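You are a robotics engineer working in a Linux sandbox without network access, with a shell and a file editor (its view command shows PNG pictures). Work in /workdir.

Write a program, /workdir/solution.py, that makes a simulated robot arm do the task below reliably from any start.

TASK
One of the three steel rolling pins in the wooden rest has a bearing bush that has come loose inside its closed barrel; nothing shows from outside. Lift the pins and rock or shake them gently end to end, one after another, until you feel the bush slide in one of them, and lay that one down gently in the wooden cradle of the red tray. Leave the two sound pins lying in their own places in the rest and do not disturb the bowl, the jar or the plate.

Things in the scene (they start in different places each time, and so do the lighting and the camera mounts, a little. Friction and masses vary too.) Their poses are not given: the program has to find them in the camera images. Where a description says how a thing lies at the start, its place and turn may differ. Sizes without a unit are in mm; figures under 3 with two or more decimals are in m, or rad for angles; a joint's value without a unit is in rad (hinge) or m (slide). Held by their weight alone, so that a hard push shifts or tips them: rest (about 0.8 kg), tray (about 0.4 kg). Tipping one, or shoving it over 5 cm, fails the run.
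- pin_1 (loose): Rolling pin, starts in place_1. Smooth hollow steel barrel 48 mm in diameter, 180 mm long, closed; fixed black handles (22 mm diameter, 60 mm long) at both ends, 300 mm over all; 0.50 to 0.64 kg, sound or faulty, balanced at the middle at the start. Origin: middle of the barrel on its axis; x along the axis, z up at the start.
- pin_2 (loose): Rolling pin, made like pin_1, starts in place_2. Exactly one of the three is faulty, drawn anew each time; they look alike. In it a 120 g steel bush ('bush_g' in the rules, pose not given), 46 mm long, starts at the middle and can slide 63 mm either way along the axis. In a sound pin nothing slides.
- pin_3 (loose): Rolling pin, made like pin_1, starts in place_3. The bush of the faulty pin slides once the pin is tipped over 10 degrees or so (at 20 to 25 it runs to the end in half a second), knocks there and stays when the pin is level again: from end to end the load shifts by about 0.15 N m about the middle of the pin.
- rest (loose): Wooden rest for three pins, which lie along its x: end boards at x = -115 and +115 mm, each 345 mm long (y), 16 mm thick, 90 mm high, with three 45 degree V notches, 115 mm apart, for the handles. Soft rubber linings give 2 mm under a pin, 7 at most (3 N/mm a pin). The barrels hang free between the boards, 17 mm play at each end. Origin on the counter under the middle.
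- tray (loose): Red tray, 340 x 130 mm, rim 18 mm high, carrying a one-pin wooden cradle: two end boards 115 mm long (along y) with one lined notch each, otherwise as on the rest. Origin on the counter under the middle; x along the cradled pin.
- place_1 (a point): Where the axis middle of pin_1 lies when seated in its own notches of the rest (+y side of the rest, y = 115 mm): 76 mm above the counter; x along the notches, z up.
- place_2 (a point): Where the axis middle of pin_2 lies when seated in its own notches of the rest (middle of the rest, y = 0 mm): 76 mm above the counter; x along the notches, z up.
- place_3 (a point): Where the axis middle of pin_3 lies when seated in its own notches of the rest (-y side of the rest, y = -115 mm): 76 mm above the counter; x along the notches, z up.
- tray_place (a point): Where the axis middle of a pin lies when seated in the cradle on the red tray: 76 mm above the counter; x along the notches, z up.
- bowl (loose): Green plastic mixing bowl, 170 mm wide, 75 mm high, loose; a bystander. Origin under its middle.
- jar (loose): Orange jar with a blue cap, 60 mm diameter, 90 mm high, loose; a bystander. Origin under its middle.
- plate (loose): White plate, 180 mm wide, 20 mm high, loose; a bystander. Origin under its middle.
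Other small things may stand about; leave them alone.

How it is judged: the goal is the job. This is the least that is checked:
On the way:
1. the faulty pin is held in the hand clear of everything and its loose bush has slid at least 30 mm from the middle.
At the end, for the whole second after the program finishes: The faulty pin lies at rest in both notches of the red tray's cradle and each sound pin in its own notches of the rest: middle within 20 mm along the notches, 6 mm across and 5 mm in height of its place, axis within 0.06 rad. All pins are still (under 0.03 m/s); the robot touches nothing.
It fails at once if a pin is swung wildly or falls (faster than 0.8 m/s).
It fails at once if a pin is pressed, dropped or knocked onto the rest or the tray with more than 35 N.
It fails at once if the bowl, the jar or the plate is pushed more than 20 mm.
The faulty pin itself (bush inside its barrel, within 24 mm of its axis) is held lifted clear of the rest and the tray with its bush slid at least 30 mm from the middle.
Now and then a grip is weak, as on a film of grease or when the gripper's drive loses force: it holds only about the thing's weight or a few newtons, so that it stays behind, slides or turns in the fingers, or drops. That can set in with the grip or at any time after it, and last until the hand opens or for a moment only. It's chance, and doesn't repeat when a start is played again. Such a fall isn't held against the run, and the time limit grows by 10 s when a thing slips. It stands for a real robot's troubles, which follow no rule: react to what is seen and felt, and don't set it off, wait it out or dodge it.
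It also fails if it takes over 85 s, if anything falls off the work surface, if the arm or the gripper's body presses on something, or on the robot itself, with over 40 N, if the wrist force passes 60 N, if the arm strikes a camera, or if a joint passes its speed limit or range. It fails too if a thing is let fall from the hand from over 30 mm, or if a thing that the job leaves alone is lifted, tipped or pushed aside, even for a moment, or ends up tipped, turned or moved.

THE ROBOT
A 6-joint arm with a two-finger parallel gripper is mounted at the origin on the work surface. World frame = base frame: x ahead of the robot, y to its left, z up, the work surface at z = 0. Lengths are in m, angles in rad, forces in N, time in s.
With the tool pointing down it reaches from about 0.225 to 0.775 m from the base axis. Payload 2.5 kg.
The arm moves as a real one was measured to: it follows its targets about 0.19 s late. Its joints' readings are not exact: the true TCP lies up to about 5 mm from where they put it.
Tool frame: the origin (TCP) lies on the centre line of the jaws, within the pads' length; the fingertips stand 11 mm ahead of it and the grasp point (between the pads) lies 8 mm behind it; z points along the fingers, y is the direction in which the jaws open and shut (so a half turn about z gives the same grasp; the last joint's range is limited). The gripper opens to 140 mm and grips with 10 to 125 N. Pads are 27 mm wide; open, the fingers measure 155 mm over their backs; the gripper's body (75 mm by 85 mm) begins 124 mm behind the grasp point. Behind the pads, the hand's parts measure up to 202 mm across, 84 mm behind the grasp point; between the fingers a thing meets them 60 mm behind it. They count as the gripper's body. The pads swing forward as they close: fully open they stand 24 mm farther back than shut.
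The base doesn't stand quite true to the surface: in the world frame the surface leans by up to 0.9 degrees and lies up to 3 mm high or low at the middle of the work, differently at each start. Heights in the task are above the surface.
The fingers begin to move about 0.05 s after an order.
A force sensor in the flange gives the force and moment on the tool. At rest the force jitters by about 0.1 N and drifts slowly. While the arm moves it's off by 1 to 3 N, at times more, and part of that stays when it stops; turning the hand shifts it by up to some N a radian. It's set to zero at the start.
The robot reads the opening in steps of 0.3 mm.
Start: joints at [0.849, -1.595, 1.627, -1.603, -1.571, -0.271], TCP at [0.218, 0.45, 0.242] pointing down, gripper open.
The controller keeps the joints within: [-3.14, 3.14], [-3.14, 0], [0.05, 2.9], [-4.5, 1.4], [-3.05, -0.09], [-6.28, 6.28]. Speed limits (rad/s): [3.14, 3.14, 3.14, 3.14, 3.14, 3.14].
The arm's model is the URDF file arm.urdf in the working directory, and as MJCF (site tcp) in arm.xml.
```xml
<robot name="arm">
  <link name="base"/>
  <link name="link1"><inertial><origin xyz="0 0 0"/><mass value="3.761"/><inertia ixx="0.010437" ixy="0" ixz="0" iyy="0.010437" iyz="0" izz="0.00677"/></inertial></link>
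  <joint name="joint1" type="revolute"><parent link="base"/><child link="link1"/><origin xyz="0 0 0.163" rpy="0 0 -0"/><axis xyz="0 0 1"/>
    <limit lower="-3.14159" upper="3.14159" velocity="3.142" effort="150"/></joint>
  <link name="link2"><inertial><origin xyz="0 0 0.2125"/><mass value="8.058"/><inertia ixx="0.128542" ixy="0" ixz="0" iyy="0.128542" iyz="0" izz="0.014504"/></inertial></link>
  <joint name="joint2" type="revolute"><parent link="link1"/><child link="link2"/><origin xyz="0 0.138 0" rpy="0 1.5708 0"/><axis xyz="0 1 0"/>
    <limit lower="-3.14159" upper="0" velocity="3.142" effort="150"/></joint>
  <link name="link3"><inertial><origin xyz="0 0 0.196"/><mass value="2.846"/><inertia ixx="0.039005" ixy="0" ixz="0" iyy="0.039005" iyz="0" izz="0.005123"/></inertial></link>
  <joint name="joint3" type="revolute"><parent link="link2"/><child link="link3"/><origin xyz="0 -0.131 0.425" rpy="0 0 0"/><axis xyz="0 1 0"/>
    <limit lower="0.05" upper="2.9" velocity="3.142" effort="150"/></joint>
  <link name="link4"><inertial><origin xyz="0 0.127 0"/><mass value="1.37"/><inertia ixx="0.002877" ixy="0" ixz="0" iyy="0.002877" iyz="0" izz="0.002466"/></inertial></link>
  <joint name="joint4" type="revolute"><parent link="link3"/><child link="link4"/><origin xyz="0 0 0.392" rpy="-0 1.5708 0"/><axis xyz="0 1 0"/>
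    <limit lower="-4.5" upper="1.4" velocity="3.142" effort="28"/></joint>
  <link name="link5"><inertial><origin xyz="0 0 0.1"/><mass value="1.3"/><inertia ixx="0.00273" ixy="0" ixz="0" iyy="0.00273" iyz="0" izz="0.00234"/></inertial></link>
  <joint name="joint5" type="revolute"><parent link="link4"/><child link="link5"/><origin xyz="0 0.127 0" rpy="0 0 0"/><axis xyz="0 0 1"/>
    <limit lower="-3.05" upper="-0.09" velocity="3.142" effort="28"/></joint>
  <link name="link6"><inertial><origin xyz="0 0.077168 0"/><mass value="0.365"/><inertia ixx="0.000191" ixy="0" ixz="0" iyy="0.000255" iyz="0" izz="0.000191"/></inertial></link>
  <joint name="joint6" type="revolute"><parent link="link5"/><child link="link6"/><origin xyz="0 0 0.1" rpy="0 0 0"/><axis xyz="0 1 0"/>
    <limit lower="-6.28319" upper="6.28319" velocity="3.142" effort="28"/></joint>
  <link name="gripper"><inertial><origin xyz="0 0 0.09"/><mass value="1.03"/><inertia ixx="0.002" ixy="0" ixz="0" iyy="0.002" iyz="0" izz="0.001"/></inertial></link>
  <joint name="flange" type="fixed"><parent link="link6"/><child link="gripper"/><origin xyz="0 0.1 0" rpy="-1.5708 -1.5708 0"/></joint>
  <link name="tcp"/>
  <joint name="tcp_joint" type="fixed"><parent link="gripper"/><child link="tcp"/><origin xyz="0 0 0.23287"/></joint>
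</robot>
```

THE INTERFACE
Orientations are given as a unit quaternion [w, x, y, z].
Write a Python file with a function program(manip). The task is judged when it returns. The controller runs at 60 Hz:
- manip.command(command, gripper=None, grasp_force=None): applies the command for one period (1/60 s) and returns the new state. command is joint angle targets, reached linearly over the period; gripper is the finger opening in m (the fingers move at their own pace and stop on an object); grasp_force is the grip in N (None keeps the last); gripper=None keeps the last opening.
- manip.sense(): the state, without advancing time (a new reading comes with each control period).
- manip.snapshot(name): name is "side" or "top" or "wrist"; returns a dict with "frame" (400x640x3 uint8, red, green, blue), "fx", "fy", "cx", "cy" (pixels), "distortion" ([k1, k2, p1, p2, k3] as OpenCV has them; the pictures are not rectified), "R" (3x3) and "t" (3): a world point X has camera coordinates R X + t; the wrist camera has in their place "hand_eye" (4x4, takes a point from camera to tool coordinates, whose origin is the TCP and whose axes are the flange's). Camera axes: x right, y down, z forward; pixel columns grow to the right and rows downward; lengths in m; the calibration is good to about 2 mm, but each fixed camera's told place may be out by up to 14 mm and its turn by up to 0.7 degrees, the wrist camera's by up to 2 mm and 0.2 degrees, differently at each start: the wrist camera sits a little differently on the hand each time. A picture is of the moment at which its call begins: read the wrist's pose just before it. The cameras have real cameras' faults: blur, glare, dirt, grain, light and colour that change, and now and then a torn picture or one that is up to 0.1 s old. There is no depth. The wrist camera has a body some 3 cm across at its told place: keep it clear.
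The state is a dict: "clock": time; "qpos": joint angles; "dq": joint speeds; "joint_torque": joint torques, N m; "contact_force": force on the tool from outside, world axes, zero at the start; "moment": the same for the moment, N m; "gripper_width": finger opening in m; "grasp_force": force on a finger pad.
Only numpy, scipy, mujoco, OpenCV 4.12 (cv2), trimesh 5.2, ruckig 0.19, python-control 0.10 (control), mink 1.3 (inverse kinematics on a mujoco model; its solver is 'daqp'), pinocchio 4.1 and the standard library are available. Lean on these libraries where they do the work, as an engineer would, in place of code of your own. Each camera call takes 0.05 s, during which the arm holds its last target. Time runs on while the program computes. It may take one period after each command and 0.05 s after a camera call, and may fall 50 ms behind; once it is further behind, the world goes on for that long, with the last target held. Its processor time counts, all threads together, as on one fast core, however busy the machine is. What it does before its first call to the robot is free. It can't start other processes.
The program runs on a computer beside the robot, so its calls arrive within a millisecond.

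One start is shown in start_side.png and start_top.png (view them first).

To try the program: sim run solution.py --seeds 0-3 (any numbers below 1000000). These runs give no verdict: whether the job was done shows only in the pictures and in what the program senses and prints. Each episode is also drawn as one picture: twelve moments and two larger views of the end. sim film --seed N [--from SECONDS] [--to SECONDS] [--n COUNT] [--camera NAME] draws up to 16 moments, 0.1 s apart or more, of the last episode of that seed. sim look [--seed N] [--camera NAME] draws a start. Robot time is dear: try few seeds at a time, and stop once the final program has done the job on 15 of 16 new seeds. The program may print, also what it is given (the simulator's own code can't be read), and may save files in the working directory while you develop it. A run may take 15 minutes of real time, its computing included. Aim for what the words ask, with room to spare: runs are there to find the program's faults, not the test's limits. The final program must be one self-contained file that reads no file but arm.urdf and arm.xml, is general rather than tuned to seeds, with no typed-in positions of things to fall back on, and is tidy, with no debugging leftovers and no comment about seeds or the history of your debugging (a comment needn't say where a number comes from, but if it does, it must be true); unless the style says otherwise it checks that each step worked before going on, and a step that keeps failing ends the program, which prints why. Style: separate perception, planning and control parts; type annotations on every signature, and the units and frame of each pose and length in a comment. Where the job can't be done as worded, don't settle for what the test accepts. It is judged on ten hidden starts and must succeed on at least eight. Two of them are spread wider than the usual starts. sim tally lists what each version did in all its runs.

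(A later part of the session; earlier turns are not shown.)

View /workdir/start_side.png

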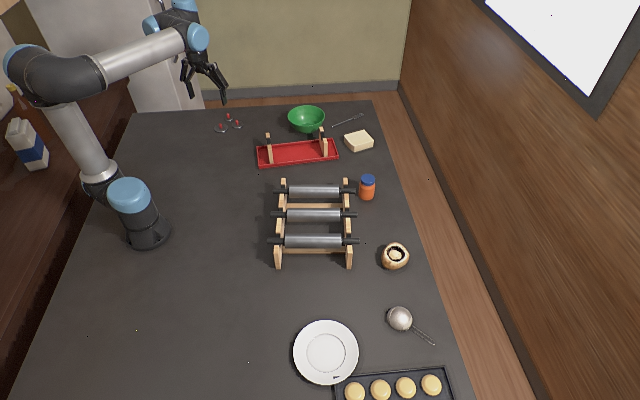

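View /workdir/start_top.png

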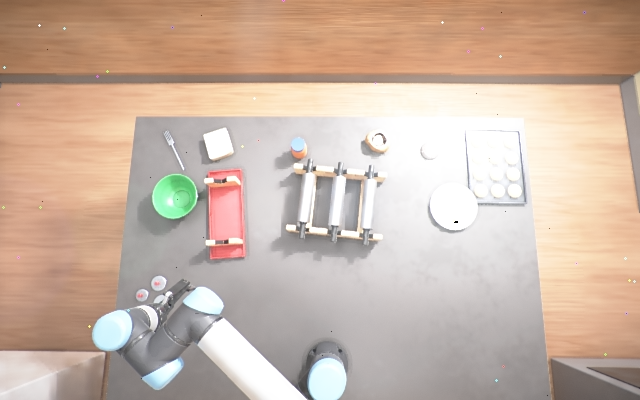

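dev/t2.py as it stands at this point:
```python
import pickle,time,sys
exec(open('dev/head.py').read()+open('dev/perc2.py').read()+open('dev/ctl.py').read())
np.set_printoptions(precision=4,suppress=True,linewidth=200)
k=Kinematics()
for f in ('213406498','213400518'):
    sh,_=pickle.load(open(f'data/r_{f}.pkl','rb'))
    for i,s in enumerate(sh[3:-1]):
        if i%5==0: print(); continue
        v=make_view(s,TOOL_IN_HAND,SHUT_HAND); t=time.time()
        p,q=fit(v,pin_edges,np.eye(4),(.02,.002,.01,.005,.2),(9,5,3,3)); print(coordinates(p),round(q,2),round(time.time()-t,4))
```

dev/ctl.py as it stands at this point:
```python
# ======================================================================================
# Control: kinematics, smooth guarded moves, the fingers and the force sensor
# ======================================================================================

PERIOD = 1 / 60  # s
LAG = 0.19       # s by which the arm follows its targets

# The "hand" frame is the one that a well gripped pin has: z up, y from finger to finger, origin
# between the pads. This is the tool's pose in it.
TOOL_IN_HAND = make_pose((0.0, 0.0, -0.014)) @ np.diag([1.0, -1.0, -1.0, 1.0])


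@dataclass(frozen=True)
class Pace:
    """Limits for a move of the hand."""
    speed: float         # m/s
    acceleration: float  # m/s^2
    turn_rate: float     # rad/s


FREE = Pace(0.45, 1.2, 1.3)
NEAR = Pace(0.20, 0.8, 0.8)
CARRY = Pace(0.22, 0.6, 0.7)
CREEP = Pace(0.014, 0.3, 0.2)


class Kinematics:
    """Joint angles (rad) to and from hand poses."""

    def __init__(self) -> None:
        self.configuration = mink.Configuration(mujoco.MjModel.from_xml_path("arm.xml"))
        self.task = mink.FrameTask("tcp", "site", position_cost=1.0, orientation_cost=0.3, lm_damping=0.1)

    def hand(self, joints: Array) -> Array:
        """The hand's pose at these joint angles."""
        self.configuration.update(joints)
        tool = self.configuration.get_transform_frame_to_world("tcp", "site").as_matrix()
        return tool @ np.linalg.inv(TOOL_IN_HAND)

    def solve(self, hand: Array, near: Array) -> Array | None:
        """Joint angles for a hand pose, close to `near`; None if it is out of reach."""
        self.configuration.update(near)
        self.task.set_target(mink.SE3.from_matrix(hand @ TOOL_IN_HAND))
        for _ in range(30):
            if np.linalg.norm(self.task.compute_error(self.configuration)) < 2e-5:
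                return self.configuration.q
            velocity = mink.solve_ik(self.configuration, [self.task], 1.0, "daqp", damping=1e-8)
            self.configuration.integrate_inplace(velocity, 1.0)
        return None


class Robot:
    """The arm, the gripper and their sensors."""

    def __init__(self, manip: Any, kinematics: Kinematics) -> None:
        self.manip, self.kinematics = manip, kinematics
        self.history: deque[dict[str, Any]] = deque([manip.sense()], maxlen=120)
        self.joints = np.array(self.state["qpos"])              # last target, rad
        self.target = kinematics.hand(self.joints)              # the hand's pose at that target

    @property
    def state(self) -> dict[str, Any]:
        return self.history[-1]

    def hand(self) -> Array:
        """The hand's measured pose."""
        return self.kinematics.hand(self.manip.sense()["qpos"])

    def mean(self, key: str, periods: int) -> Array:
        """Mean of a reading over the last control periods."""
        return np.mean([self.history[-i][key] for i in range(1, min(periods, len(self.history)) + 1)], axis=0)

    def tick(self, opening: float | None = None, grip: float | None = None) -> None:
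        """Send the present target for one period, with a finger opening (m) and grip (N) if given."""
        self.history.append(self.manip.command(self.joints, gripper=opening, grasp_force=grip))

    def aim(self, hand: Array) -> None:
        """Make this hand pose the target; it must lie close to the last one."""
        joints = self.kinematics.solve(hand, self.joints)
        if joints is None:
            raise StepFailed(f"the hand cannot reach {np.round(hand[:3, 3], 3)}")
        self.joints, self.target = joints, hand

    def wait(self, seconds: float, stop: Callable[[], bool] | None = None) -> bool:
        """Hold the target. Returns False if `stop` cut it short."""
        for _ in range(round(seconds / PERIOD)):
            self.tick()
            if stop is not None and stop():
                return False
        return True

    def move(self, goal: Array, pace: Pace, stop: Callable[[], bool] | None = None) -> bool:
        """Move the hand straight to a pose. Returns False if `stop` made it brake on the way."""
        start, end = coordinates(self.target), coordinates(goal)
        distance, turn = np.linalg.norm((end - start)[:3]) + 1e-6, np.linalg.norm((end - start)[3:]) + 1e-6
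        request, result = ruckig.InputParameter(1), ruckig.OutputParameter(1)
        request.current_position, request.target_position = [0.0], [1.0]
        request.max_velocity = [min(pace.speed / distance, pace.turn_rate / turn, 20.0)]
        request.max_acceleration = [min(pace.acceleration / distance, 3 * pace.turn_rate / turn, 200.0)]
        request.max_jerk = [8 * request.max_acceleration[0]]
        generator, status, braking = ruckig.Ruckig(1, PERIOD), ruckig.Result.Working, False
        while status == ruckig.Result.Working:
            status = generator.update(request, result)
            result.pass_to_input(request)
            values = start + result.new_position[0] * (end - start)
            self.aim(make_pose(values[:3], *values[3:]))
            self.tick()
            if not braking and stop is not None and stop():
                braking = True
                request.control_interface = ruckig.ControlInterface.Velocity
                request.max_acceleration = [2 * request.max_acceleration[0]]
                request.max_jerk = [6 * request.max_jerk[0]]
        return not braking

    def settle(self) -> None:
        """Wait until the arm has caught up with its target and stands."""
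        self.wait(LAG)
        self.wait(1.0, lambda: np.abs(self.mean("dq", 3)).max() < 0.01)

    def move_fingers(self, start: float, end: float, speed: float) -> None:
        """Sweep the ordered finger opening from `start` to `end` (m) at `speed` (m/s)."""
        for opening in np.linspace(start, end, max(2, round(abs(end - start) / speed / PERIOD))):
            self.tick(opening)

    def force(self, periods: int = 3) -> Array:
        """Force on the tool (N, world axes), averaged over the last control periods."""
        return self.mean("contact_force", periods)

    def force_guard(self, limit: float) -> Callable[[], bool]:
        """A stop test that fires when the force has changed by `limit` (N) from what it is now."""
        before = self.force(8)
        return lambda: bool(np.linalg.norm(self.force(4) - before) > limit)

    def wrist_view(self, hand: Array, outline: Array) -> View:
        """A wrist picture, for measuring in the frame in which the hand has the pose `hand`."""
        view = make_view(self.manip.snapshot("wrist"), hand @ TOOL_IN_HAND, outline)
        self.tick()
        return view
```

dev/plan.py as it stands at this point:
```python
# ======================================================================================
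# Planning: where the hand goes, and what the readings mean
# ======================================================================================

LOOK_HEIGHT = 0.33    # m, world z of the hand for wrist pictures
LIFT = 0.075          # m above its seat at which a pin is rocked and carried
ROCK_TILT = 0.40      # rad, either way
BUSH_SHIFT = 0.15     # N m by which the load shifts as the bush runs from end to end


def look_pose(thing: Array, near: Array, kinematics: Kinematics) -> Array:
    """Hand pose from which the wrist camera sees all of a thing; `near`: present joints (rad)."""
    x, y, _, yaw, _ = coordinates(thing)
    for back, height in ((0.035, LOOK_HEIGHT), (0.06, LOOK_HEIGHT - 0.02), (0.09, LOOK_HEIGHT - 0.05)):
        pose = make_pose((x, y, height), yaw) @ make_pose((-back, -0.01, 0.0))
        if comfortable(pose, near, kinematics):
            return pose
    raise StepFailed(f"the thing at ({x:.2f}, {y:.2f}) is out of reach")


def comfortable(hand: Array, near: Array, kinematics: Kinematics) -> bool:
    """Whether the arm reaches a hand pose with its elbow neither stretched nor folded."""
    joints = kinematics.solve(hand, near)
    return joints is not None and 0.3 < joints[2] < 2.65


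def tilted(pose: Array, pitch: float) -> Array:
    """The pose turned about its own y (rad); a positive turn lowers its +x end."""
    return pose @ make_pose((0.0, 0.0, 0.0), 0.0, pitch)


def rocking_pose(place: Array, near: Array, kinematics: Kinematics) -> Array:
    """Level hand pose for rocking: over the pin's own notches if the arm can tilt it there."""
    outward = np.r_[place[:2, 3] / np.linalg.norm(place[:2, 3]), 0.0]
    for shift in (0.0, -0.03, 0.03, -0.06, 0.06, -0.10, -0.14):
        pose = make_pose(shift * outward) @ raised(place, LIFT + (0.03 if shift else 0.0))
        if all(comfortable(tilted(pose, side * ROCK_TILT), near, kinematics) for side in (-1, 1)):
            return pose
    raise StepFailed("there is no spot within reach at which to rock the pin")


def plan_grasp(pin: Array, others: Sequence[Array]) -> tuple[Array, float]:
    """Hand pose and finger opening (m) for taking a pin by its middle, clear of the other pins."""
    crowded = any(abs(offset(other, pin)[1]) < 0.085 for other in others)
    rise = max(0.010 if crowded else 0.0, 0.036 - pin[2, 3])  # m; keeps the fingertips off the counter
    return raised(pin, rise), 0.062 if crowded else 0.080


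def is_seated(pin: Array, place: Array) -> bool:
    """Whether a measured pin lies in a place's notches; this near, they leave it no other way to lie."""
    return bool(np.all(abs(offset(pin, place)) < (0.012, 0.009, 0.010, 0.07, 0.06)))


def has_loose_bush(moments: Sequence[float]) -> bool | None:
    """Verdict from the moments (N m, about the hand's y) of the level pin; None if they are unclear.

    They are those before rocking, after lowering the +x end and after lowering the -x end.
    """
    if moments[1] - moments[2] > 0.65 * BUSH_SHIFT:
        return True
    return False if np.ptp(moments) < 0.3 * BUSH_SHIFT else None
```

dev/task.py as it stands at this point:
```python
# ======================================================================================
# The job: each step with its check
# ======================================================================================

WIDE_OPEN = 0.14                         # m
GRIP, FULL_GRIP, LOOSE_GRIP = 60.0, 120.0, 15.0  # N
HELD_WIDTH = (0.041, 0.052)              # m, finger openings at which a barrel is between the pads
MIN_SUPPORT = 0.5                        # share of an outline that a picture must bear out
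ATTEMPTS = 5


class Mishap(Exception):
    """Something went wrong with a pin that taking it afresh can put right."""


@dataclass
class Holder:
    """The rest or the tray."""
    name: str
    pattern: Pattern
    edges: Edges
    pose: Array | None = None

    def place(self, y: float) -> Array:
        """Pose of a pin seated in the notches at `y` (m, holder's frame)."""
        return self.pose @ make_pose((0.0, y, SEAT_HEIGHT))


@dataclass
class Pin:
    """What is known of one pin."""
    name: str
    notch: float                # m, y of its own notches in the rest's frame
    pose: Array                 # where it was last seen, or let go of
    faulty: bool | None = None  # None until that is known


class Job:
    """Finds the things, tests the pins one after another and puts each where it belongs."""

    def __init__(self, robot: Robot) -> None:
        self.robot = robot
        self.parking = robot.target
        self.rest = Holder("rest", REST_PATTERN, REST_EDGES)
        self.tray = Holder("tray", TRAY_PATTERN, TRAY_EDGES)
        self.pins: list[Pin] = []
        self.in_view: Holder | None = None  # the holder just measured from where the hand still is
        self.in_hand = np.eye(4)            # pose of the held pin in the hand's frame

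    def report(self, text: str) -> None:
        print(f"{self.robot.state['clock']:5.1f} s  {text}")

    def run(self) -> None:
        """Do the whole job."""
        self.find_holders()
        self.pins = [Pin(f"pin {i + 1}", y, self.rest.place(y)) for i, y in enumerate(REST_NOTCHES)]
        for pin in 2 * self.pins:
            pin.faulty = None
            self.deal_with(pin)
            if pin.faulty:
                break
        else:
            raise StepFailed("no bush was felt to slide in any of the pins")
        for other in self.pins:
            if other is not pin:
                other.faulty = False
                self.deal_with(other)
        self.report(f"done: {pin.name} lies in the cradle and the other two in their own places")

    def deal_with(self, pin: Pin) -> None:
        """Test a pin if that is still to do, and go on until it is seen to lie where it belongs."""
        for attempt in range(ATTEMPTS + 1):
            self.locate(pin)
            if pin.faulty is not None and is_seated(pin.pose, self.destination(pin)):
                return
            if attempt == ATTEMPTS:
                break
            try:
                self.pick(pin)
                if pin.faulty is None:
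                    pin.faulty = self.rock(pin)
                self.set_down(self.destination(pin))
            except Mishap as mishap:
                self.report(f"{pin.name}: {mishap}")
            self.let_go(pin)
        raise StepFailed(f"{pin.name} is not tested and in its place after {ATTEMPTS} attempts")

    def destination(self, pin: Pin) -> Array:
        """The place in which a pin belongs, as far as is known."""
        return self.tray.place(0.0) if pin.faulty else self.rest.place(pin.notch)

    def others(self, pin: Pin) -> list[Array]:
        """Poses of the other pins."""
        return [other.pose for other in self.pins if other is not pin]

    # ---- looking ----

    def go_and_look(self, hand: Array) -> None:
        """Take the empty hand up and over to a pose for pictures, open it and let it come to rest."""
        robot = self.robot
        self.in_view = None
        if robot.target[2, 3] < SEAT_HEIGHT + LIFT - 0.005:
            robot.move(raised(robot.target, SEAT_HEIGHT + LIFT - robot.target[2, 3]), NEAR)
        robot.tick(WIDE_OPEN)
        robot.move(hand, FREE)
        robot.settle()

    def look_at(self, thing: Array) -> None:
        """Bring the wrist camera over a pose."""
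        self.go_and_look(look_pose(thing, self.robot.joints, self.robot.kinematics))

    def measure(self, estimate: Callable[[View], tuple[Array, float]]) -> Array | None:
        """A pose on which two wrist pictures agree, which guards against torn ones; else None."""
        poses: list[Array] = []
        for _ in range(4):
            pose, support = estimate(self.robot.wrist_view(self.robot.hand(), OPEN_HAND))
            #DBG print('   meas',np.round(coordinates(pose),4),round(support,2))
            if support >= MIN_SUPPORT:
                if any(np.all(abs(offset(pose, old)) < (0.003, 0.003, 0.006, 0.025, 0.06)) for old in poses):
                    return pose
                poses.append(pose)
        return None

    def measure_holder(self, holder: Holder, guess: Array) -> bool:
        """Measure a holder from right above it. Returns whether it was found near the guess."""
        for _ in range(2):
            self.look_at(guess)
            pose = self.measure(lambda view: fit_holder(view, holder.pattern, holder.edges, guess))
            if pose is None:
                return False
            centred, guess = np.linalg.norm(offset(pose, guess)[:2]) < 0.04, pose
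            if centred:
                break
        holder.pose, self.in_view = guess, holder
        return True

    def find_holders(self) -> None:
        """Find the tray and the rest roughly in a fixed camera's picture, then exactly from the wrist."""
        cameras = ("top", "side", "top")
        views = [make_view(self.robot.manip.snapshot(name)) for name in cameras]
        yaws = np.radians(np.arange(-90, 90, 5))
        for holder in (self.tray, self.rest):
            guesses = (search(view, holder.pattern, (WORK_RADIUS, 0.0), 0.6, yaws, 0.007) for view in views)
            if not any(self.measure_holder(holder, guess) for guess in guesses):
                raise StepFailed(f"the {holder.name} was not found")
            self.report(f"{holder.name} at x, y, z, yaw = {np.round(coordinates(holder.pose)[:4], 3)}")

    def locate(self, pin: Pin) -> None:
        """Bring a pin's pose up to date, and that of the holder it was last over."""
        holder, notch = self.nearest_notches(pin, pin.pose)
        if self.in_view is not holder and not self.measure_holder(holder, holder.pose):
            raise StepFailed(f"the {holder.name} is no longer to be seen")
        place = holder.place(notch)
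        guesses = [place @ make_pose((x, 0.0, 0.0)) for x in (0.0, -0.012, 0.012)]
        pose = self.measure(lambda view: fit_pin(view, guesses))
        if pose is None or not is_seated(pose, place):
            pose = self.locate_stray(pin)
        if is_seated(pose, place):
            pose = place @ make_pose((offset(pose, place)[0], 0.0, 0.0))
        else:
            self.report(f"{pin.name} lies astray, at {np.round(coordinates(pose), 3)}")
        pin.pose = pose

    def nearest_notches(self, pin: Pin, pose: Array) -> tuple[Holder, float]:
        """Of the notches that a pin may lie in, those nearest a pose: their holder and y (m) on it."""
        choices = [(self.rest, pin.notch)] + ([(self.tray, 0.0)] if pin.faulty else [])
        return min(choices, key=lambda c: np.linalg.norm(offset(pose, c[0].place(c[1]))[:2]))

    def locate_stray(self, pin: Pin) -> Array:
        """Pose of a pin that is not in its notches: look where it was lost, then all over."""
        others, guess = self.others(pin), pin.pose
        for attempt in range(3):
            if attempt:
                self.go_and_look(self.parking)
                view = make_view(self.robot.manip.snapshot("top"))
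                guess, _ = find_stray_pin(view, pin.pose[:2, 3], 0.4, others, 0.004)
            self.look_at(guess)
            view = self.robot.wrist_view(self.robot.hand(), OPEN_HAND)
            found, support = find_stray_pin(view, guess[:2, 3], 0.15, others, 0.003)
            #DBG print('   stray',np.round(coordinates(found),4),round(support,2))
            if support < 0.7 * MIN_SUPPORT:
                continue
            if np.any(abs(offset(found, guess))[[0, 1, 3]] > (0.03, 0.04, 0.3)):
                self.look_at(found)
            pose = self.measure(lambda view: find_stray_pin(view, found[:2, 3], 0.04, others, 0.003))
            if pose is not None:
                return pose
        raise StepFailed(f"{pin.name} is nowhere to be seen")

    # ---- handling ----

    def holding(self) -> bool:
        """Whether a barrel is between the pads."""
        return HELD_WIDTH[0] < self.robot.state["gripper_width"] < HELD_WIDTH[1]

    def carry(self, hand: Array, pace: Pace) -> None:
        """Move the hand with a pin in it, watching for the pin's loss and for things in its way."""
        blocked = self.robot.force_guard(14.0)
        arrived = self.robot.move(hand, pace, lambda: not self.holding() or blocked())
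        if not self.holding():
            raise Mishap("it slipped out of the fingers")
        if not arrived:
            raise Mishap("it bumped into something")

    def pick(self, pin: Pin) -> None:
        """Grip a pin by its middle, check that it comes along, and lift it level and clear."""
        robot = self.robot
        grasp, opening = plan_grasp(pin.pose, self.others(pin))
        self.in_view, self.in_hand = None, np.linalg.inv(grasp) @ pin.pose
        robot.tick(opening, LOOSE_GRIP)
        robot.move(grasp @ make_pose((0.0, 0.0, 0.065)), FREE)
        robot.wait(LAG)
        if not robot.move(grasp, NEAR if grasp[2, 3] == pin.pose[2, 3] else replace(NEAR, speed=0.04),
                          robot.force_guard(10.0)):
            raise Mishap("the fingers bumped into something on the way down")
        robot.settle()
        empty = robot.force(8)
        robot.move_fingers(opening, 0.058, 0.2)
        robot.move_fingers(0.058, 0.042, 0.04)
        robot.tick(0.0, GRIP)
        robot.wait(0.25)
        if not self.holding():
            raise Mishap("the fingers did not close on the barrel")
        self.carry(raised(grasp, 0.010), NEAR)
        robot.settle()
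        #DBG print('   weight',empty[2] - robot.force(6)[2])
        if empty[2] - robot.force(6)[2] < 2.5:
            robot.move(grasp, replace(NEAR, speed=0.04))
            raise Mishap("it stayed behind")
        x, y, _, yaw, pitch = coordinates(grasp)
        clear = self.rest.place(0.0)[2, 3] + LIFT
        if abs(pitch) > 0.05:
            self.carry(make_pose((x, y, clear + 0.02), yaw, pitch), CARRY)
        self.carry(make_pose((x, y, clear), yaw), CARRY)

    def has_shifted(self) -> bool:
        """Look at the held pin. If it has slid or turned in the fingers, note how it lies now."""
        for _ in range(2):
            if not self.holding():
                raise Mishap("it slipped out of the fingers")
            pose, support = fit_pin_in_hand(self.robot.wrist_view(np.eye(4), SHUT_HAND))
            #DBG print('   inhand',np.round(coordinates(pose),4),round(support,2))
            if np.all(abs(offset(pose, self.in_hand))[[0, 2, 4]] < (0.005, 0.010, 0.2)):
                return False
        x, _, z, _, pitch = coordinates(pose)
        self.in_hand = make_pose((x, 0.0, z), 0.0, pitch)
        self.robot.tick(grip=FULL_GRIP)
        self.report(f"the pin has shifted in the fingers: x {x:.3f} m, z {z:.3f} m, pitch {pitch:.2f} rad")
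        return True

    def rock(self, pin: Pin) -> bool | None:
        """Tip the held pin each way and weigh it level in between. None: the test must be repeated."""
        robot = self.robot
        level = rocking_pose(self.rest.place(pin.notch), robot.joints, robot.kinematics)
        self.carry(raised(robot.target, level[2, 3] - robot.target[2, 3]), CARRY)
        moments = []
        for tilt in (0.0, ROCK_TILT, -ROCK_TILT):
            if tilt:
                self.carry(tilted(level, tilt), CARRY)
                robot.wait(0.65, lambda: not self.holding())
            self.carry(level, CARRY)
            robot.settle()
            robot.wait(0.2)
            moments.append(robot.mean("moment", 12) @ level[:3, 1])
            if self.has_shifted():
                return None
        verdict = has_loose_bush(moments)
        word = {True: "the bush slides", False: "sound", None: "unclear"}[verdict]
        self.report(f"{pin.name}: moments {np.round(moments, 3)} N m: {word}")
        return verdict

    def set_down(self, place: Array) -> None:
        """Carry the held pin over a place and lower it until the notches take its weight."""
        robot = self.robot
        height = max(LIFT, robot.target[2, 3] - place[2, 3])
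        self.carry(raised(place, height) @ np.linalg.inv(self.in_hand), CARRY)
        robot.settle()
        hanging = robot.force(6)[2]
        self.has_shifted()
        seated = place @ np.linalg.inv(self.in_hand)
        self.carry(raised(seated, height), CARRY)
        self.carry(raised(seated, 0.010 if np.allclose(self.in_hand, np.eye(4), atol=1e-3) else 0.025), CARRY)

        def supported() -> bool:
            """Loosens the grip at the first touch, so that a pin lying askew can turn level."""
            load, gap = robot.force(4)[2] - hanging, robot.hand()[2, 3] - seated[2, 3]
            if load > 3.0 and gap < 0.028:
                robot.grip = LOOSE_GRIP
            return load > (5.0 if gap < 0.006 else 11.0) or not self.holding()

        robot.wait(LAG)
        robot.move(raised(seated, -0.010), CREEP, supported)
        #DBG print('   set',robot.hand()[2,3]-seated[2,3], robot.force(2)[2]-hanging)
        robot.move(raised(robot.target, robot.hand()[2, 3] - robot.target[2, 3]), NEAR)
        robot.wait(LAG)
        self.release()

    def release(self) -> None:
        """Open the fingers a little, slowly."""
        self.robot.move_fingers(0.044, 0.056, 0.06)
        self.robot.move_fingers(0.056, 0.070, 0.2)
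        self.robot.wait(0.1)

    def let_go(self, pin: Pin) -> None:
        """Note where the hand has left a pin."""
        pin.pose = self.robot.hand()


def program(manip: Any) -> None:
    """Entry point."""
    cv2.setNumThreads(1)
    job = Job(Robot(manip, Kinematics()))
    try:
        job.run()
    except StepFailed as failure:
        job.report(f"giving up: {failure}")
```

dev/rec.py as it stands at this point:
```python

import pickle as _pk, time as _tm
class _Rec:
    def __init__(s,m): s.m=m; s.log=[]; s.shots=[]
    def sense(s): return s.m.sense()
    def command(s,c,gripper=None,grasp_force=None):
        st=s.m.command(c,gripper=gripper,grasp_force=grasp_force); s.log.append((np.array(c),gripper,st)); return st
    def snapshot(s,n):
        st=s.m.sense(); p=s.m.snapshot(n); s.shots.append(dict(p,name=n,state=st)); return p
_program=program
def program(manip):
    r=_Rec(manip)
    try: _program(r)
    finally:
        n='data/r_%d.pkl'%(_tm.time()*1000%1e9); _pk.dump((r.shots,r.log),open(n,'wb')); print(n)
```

```bash
cd /workdir; python - <<'E'
s=open('dev/ctl.py').read()
s=s.replace('''# the hand's pose at that target
''','''# the hand's pose at that target
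        self.opening: float = self.state["gripper_width"]       # ordered finger opening, m
        self.grip: float | None = None                          # ordered grip, N
''')
s=s.replace('''    def tick(self, opening: float | None = None, grip: float | None = None) -> None:
        """Send the present target for one period, with a finger opening (m) and grip (N) if given."""
        self.history.append(self.manip.command(self.joints, gripper=opening, grasp_force=grip))''','''    def tick(self) -> None:
        """Send the present target and finger orders for one period."""
        self.history.append(self.manip.command(self.joints, gripper=self.opening, grasp_force=self.grip))''')
s=s.replace('''            self.tick(opening)''','''            self.opening = float(opening)
            self.tick()''')
s=s.replace('CREEP =','WARY = Pace(0.035, 0.5, 0.4)\nCREEP =')
open('dev/ctl.py','w').write(s)
s=open('dev/plan.py').read()
s=s.replace('abs(offset(pin, place)) <','abs(offset(facing(pin, place[:3, 0]), place)) <')
open('dev/plan.py','w').write(s)
s=open('dev/task.py').read()
s=s.replace('''    faulty: bool | None = None ''','''    seated: bool = True         # whether it was last seen lying in notches
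    faulty: bool | None = None ''')
s=s.replace('''            try:
                self.pick(pin)
                if pin.faulty is None:
                    pin.faulty = self.rock(pin)
                self.set_down(self.destination(pin))
            except Mishap as mishap:
                self.report(f"{pin.name}: {mishap}")
            self.let_go(pin)
''','''            try:
                self.pick(pin)
                if pin.faulty is None:
                    pin.faulty = self.rock(pin)
                self.set_down(self.destination(pin))
            except Mishap as mishap:
                self.report(f"{pin.name}: {mishap}")
                self.recover(pin)
            pin.pose = self.robot.hand()
''')
s=s.replace('''        if robot.target[2, 3] < SEAT_HEIGHT + LIFT - 0.005:
            robot.move(raised(robot.target, SEAT_HEIGHT + LIFT - robot.target[2, 3]), NEAR)
        robot.tick(WIDE_OPEN)
''','''        if robot.target[2, 3] < CLEAR_HEIGHT:
            robot.move(raised(robot.target, CLEAR_HEIGHT - robot.target[2, 3]), NEAR)
        robot.opening = WIDE_OPEN
''')
s=s.replace('''        if is_seated(pose, place):
            pose = place''','''        pin.seated = is_seated(pose, place)
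        if pin.seated:
            pose = place''')
s=s.replace('''        robot.tick(opening, LOOSE_GRIP)
        robot.move(grasp @ make_pose((0.0, 0.0, 0.065)), FREE)
        robot.wait(LAG)
        if not robot.move(grasp, NEAR if grasp[2, 3] == pin.pose[2, 3] else replace(NEAR, speed=0.04),
                          robot.force_guard(10.0)):
            raise''','''        robot.opening, robot.grip = opening, LOOSE_GRIP
        robot.move(raised(grasp, max(0.065, 0.14 - grasp[2, 3])), FREE)
        robot.wait(LAG)
        if not robot.move(grasp, NEAR if pin.seated else WARY, robot.force_guard(10.0)):
            raise''')
s=s.replace('robot.tick(0.0, GRIP)','robot.opening, robot.grip = 0.0, GRIP').replace('self.robot.tick(grip=FULL_GRIP)','self.robot.grip = FULL_GRIP')
s=s.replace('''            robot.move(grasp, replace(NEAR, speed=0.04))
''','''            robot.move(grasp, WARY)
            self.release()
''')
s=s.replace('''        self.carry(raised(seated, 0.010 if np.allclose(self.in_hand, np.eye(4), atol=1e-3) else 0.025), CARRY)
''','''        if np.allclose(self.in_hand, np.eye(4)):
            self.carry(raised(seated, 0.010), CARRY)
        else:
            self.carry(raised(seated, 0.025), WARY)
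''')
a=s.index('    def let_go'); b=s.index('def program')
s=s[:a]+'''    def recover(self, pin: Pin) -> None:
        """After a mishap, lift a pin that is still in the hand and lay it in the nearest of its notches."""
        robot = self.robot
        for _ in range(3):
            if robot.opening > 0 or not self.holding():
                return
            robot.move(raised(robot.target, 0.035), NEAR)
            robot.settle()
            holder, notch = self.nearest_notches(pin, robot.target)
            try:
                self.has_shifted()
                self.set_down(holder.place(notch))
                return
            except Mishap as mishap:
                self.report(f"{pin.name}: {mishap}")
        raise StepFailed(f"{pin.name} cannot be set down")


'''+s[b:]
open('dev/task.py','w').write(s)
s=open('dev/plan.py').read()
s=s.replace('LIFT = 0.075','CLEAR_HEIGHT = 0.165  # m, world z of the hand from which it may open wide\nLIFT = 0.075')
open('dev/plan.py','w').write(s)
E
cat > dev/build.sh <<'E'
cd /workdir; cat dev/head.py dev/perc.py dev/ctl.py dev/plan.py dev/task.py > dev/all.py
grep -v '#DBG' dev/all.py > solution.py
(sed 's/#DBG //' dev/all.py; cat dev/rec.py) > dev/run.py
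E
sh dev/build.sh; sim run dev/run.py --seeds 3-6
```

```text
seed 3: ran (29.42 s, 0.67 s of it while the program computed)
  peaks (forces smoothed over 0.04 s; joint_speed as a share of its limit): {'wrist_N': 8.04, 'joint_speed': 0.33}
  printed:
       meas [ 5.363e-01  2.298e-01  1.300e-03 -1.442e-01 -4.000e-04] 0.92
       meas [ 5.363e-01  2.298e-01  1.300e-03 -1.441e-01 -4.000e-04] 0.95
      2.0 s  tray at x, y, z, yaw = [ 0.536  0.23   0.001 -0.144]
       meas [ 5.718e-01 -1.557e-01 -2.700e-03  2.390e-02 -1.000e-04] 0.85
       meas [ 5.718e-01 -1.557e-01 -2.700e-03  2.380e-02 -1.000e-04] 0.85
      4.0 s  rest at x, y, z, yaw = [ 0.572 -0.156 -0.003  0.024]
       meas [ 0.5681 -0.0339  0.0761 -0.0278  0.0159] 0.55
       meas [ 0.5682 -0.0315  0.0756  0.0191 -0.0175] 0.6
       meas [ 0.5682 -0.0316  0.0758  0.0195 -0.0171] 0.6
       stray [ 0.5682 -0.0415  0.0726  0.0241 -0.0208] 0.81
       meas [ 0.5682 -0.0415  0.0725  0.0238 -0.0122] 0.79
       meas [ 0.5673 -0.0457  0.0698 -0.078   0.1329] 0.52
       meas [ 0.5682 -0.0415  0.0726  0.024  -0.0188] 0.79
       weight 5.554809973695825
       inhand [-0.0001 -0.0002  0.003   0.0011  0.059 ] 0.87
       inhand [-0.0001 -0.0002  0.0031  0.0012  0.0627] 0.87
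       inhand [-0.0001 -0.0002  0.0032  0.0012  0.0623] 0.87
     18.2 s  pin 1: moments [-0.026  0.062 -0.11 ] N m: the bush slides
       inhand [ 0.0005 -0.0003  0.0016 -0.0004  0.0221] 0.79
       set -0.002750180157469223 7.304136717435354
       meas [ 5.361e-01  2.298e-01  8.000e-04 -1.439e-01 -5.000e-04] 0.89
       meas [ 5.362e-01  2.298e-01  7.000e-04 -1.440e-01 -5.000e-04] 0.89
       meas [ 0.5359  0.2296  0.0724 -0.1445 -0.0066] 0.83
       meas [ 0.5359  0.2296  0.0724 -0.1445 -0.0057] 0.83
       meas [ 5.717e-01 -1.557e-01 -2.600e-03  2.360e-02 -1.000e-04] 0.85
       meas [ 5.718e-01 -1.559e-01 -2.600e-03  2.380e-02 -1.000e-04] 0.85
       meas [ 0.5715 -0.1566  0.0722  0.025  -0.0074] 0.79
       meas [ 0.5715 -0.1566  0.0723  0.025  -0.0089] 0.81
       meas [ 0.5746 -0.2723  0.0714  0.0221 -0.0039] 0.81
       meas [ 0.5746 -0.2723  0.0713  0.0221 -0.003 ] 0.81
     28.1 s  done: pin 1 lies in the cradle and the other two in their own places
    data/r_213827859.pkl
seed 4: ran (47.18 s, 4.09 s of it while the program computed)
  peaks (forces smoothed over 0.04 s; joint_speed as a share of its limit): {'wrist_N': 6.62, 'joint_speed': 0.54}
  printed:
       meas [ 5.656e-01  1.687e-01  5.300e-03 -1.363e-01  2.000e-04] 0.83
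       meas [ 5.656e-01  1.687e-01  5.300e-03 -1.359e-01  2.000e-04] 0.83
      2.1 s  tray at x, y, z, yaw = [ 0.566  0.169  0.005 -0.136]
       meas [ 6.215e-01 -1.971e-01  1.700e-03 -1.736e-01  2.000e-04] 0.85
       meas [ 6.216e-01 -1.974e-01  1.700e-03 -1.736e-01  2.000e-04] 0.85
      4.0 s  rest at x, y, z, yaw = [ 0.622 -0.197  0.002 -0.174]
       meas [ 0.6303 -0.064   0.0269 -0.1168  0.1281] 0.58
       meas [ 0.6305 -0.0648  0.0287 -0.1107  0.1395] 0.55
       stray [ 0.6411 -0.0874  0.0812 -0.3139 -0.074 ] 0.48
       meas [ 0.648  -0.0901  0.0072 -0.3215  0.0865] 0.43
       meas [ 0.6487 -0.0894  0.0245 -0.3251  0.3464] 0.45
       meas [ 6.409e-01 -8.500e-02  7.700e-02 -2.988e-01 -5.000e-04] 0.48
       meas [ 6.409e-01 -8.510e-02  7.720e-02 -2.990e-01  2.000e-04] 0.45
       stray [ 0.6414 -0.084   0.0753 -0.1738  0.0265] 0.83
       meas [ 0.6413 -0.084   0.0758 -0.1745  0.0065] 0.81
       meas [ 0.6413 -0.084   0.0758 -0.1746  0.0076] 0.81
       weight 5.95859850971129
       inhand [ 0.0004 -0.0003  0.0013  0.0013  0.0572] 0.8
       inhand [ 0.0004 -0.0003  0.0014  0.0013  0.0575] 0.8
       inhand [ 0.0004 -0.0004  0.0014  0.0014  0.0587] 0.87
     24.0 s  pin 1: moments [-0.    -0.01  -0.005] N m: sound
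       inhand [ 0.0004 -0.0003  0.0014  0.0013  0.0579] 0.8
       set -0.0001375299797040791 7.51989432880575
       meas [ 6.213e-01 -1.972e-01  1.800e-03 -1.738e-01  2.000e-04] 0.85
       meas [ 6.214e-01 -1.971e-01  1.800e-03 -1.740e-01  2.000e-04] 0.88
       meas [ 0.6427 -0.0738  0.0791 -0.1823 -0.0008] 0.63
       meas [ 0.6427 -0.0738  0.0791 -0.1826 -0.0025] 0.6
       stray [ 0.649  -0.0841  0.0572 -0.2217 -0.2449] 0.5
       meas [ 0.6411 -0.0853  0.0816 -0.2987 -0.0849] 0.45
       meas [ 0.6402 -0.0881  0.0763 -0.276  -0.019 ] 0.48
       meas [ 0.6469 -0.0927  0.0105 -0.2978  0.04  ] 0.48
       meas [ 0.6402 -0.0881  0.0764 -0.2759 -0.0185] 0.5
       stray [ 0.6403 -0.0881  0.0756 -0.275  -0.0097] 0.48
       meas [ 0.6404 -0.088   0.0748 -0.2769  0.0071] 0.45
       meas [ 0.6403 -0.088   0.0748 -0.2765  0.008 ] 0.45
       meas [ 0.6405 -0.088   0.0774 -0.2758 -0.0271] 0.45
       meas [ 0.6272 -0.0858  0.0313 -0.283   0.1662] 0.43
       stray [ 0.6103  0.2639  0.0855 -0.1569 -0.0374] 0.4
       meas [0.6472 0.2342 0.0926 1.4411 0.0655] 0.26
       meas [0.6473 0.2327 0.0873 1.4426 0.067 ] 0.24
       meas [0.6126 0.1989 0.0699 0.9353 0.3292] 0.24
       meas [0.6473 0.2327 0.0873 1.4456 0.0695] 0.24
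     45.7 s  giving up: pin 1 is nowhere to be seen
    data/r_213855546.pkl
seed 5: ran (27.53 s, 0.15 s of it while the program computed)
  peaks (forces smoothed over 0.04 s; joint_speed as a share of its limit): {'wrist_N': 7.52, 'joint_speed': 0.33}
  printed:
       meas [ 5.291e-01  1.786e-01  3.600e-03 -1.916e-01  1.000e-04] 0.95
       meas [ 5.291e-01  1.786e-01  3.500e-03 -1.913e-01  1.000e-04] 0.95
      2.1 s  tray at x, y, z, yaw = [ 0.529  0.179  0.004 -0.191]
       meas [ 6.191e-01 -1.696e-01 -3.600e-03 -9.790e-02  1.000e-04] 0.76
       meas [ 6.191e-01 -1.696e-01 -3.600e-03 -9.800e-02  1.000e-04] 0.76
      4.0 s  rest at x, y, z, yaw = [ 0.619 -0.17  -0.004 -0.098]
       meas [ 0.6304 -0.0553  0.0725 -0.1005 -0.0023] 0.74
       meas [ 0.6305 -0.0554  0.073  -0.1024 -0.0101] 0.74
       weight 6.367914140370171
       inhand [-0.0008 -0.0006  0.0032  0.0003  0.0683] 0.79
       inhand [-0.0008 -0.0006  0.0031  0.0004  0.0646] 0.79
       inhand [-0.0007 -0.0006  0.0029  0.0002  0.0594] 0.79
     16.4 s  pin 1: moments [-0.184 -0.085 -0.243] N m: the bush slides
       inhand [-0.0008 -0.0005  0.0025  0.0003  0.0742] 0.71
       set -0.0042312638582753526 8.890276891184868
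       meas [ 0.5291  0.1784  0.0033 -0.191   0.    ] 0.92
       meas [ 5.292e-01  1.784e-01  3.300e-03 -1.909e-01  1.000e-04] 0.92
       meas [ 0.529   0.1821  0.0739 -0.2291  0.0074] 0.57
       meas [ 0.529   0.1821  0.0741 -0.2292  0.0078] 0.55
       meas [ 6.190e-01 -1.697e-01 -3.800e-03 -9.620e-02  1.000e-04] 0.76
       meas [ 6.190e-01 -1.697e-01 -3.900e-03 -9.600e-02  1.000e-04] 0.76
       meas [ 0.6195 -0.1707  0.0727 -0.097  -0.0128] 0.81
       meas [ 0.6195 -0.1706  0.0729 -0.0974 -0.0147] 0.83
       meas [ 0.6084 -0.2858  0.0694 -0.0997  0.0182] 0.79
       meas [ 0.6084 -0.2858  0.0695 -0.0991  0.0165] 0.79
     26.2 s  done: pin 1 lies in the cradle and the other two in their own places
    data/r_213823614.pkl
seed 6: stopped at 105.01 s: out of time (105.01 s, 4.58 s of it while the program computed)
  peaks (forces smoothed over 0.04 s; joint_speed as a share of its limit): {'wrist_N': 17.83, 'joint_speed': 0.38}
  printed:
       meas [ 0.4273  0.349   0.0101 -0.0752  0.0007] 0.84
       meas [ 0.4272  0.349   0.0102 -0.0753  0.0006] 0.87
      2.0 s  tray at x, y, z, yaw = [ 0.427  0.349  0.01  -0.075]
       meas [ 4.246e-01 -4.320e-02  7.100e-03 -5.840e-02  1.000e-04] 0.67
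       meas [ 0.4246 -0.0434  0.007  -0.0588  0.    ] 0.7
      4.0 s  rest at x, y, z, yaw = [ 0.425 -0.043  0.007 -0.059]
       meas [ 0.4311  0.071   0.0825 -0.0509  0.0513] 0.78
       meas [ 0.4311  0.071   0.0822 -0.0514  0.0485] 0.78
       weight 6.410284375711603
       inhand [ 0.0004 -0.0008  0.0005  0.0017  0.0549] 0.8
       inhand [ 0.0005 -0.0008  0.0006  0.0016  0.0549] 0.73
       inhand [ 0.0004 -0.0008  0.0007  0.0017  0.056 ] 0.8
     16.4 s  pin 1: moments [-0.038 -0.044 -0.044] N m: sound
       inhand [ 0.0004 -0.0008  0.0007  0.0017  0.0552] 0.8
       set 0.0010358647511419933 7.26740549845304
       meas [ 4.246e-01 -4.320e-02  7.000e-03 -5.830e-02  1.000e-04] 0.67
       meas [ 4.247e-01 -4.330e-02  7.100e-03 -5.820e-02  1.000e-04] 0.67
       meas [ 0.4312  0.0709  0.0822 -0.051   0.0535] 0.75
       meas [ 0.4312  0.0709  0.0821 -0.0513  0.0526] 0.69
       meas [ 0.4245 -0.0444  0.0823 -0.0565  0.057 ] 0.86
       meas [ 0.4245 -0.0444  0.0821 -0.0561  0.0527] 0.86
       weight 5.498393698634642
       inhand [ 0.0004 -0.0006  0.0008  0.0014  0.0571] 0.87
       inhand [ 0.0005 -0.0006  0.0006  0.0012  0.0547] 0.87
       inhand [ 0.0005 -0.0006  0.0007  0.0012  0.0524] 0.8
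     34.6 s  pin 2: moments [-0.028  0.06  -0.14 ] N m: the bush slides
       inhand [ 0.0005 -0.0009 -0.0001  0.0005  0.0662] 0.8
       set -0.0013645616491706342 7.239779011279613
       meas [ 0.4273  0.3487  0.0097 -0.0745  0.0006] 0.84
       meas [ 0.4274  0.3487  0.01   -0.0747  0.0006] 0.84
       meas [ 0.4271  0.3486  0.0837 -0.073   0.0771] 0.86
       meas [ 0.4271  0.3486  0.0842 -0.0725  0.08  ] 0.86
       stray [ 0.4265  0.342   0.0854 -0.1549  0.0751] 0.57
       meas [ 0.414   0.3512  0.0447 -0.0654  0.2149] 0.62
       meas [ 0.4264  0.3418  0.086  -0.1544  0.0727] 0.57
       meas [ 0.4262  0.341   0.0857 -0.1524  0.0693] 0.55
     43.9 s  pin 2 lies astray, at [ 0.426  0.341  0.086 -0.152  0.069]
       weight 5.338769356276394
       inhand [ 0.0011 -0.0007 -0.0057 -0.0004 -0.0346] 0.86
       set 0.007071018580666041 14.33414754458277
       meas [ 0.4265  0.3402  0.0098 -0.1381  0.0006] 0.84
       meas [ 0.4264  0.3402  0.01   -0.138   0.0005] 0.87
       meas [ 0.4272  0.3401  0.0837 -0.1388  0.1091] 0.9
       meas [ 0.4272  0.3401  0.0839 -0.1394  0.1036] 0.9
       stray [ 0.4262  0.3326  0.0849 -0.2195  0.1029] 0.55
       meas [ 0.4261  0.3325  0.0852 -0.2185  0.1017] 0.57
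       meas [ 0.4232  0.3322  0.0799 -0.3035 -0.1654] 0.57
       meas [ 0.4354  0.3348  0.0315 -0.2533 -0.0724] 0.57
       meas [ 0.4258  0.3325  0.0857 -0.218   0.0883] 0.57
     57.4 s  pin 2 lies astray, at [ 0.426  0.332  0.086 -0.218  0.088]
       weight 6.702479945247161
       inhand [ 0.0012 -0.001  -0.0082 -0.0014 -0.045 ] 0.79
       set 0.009794594474621693 12.054293392921313
       meas [ 0.4249  0.3315  0.01   -0.2105  0.0005] 0.87
       meas [ 0.4249  0.3315  0.0099 -0.2103  0.0005] 0.89
       meas [ 0.426   0.3315  0.0824 -0.213   0.0644] 0.79
       meas [ 0.4259  0.3315  0.0834 -0.2126  0.0813] 0.86
       stray [ 0.4204  0.3216  0.0823 -0.4088 -0.174 ] 0.57
       meas [ 0.4322  0.3236  0.0346 -0.3378 -0.0634] 0.57
       meas [ 0.4054  0.3285  0.0279 -0.3431 -0.1845] 0.52
       meas [ 0.4072  0.3238  0.0319 -0.306   0.1066] 0.52
       meas [ 0.4242  0.3238  0.0864 -0.2947  0.1069] 0.6
       stray [ 0.4066  0.3279  0.0211 -0.2836 -0.    ] 0.6
       meas [ 0.4214  0.3151  0.0884 -0.2235  0.1148] 0.64
       meas [ 0.4215  0.3153  0.0894 -0.2284  0.1193] 0.69
     75.3 s  pin 2 lies astray, at [ 0.422  0.315  0.089 -0.228  0.119]
       weight 8.487893006628891
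       inhand [ 0.0016 -0.0001 -0.0065  0.     -0.0381] 0.71
       set 0.011394696141180674 20.784610733658255
       meas [ 0.4218  0.3201  0.01   -0.242   0.0005] 0.87
       meas [ 0.422   0.3201  0.0098 -0.2423  0.0006] 0.84
       meas [ 0.424   0.3198  0.0807 -0.2448  0.0495] 0.83
       meas [ 0.424   0.3198  0.083  -0.2439  0.0886] 0.86
       stray [ 0.4222  0.3086  0.0973 -0.3402 -0.1839] 0.5
       meas [ 0.404   0.3121  0.0271 -0.3395  0.083 ] 0.5
       meas [ 0.4218  0.3084  0.0901 -0.3378 -0.1136] 0.55
       meas [ 0.4226  0.312   0.0874 -0.3172 -0.0539] 0.57
       meas [ 0.4208  0.3099  0.0841 -0.3421  0.0922] 0.57
       stray [ 0.4217  0.3092  0.0892 -0.3388 -0.1091] 0.57
       meas [ 0.4218  0.309   0.0896 -0.34   -0.0868] 0.57
       meas [ 0.4265  0.3173  0.0639 -0.3649  0.0587] 0.57
       meas [ 0.4221  0.3093  0.0884 -0.3356 -0.0835] 0.6
     93.3 s  pin 2 lies astray, at [ 0.422  0.309  0.088 -0.336 -0.083]
       weight 4.069686021658995
       inhand [ 4.730e-02  2.600e-03 -1.600e-02 -3.000e-04 -7.172e-01] 0.6
       inhand [-0.0013  0.0034 -0.0047  0.0028  0.15  ] 0.6
       set 0.010439462874146668 11.389153337974932
    data/r_213980085.pkl
seed 3 drawn, picture: /workdir/pics/film_15_3.png
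seed 4 drawn, picture: /workdir/pics/film_15_4.png
seed 5 drawn, picture: /workdir/pics/film_15_5.png
seed 6 drawn, picture: /workdir/pics/film_15_6.png
4 run
```

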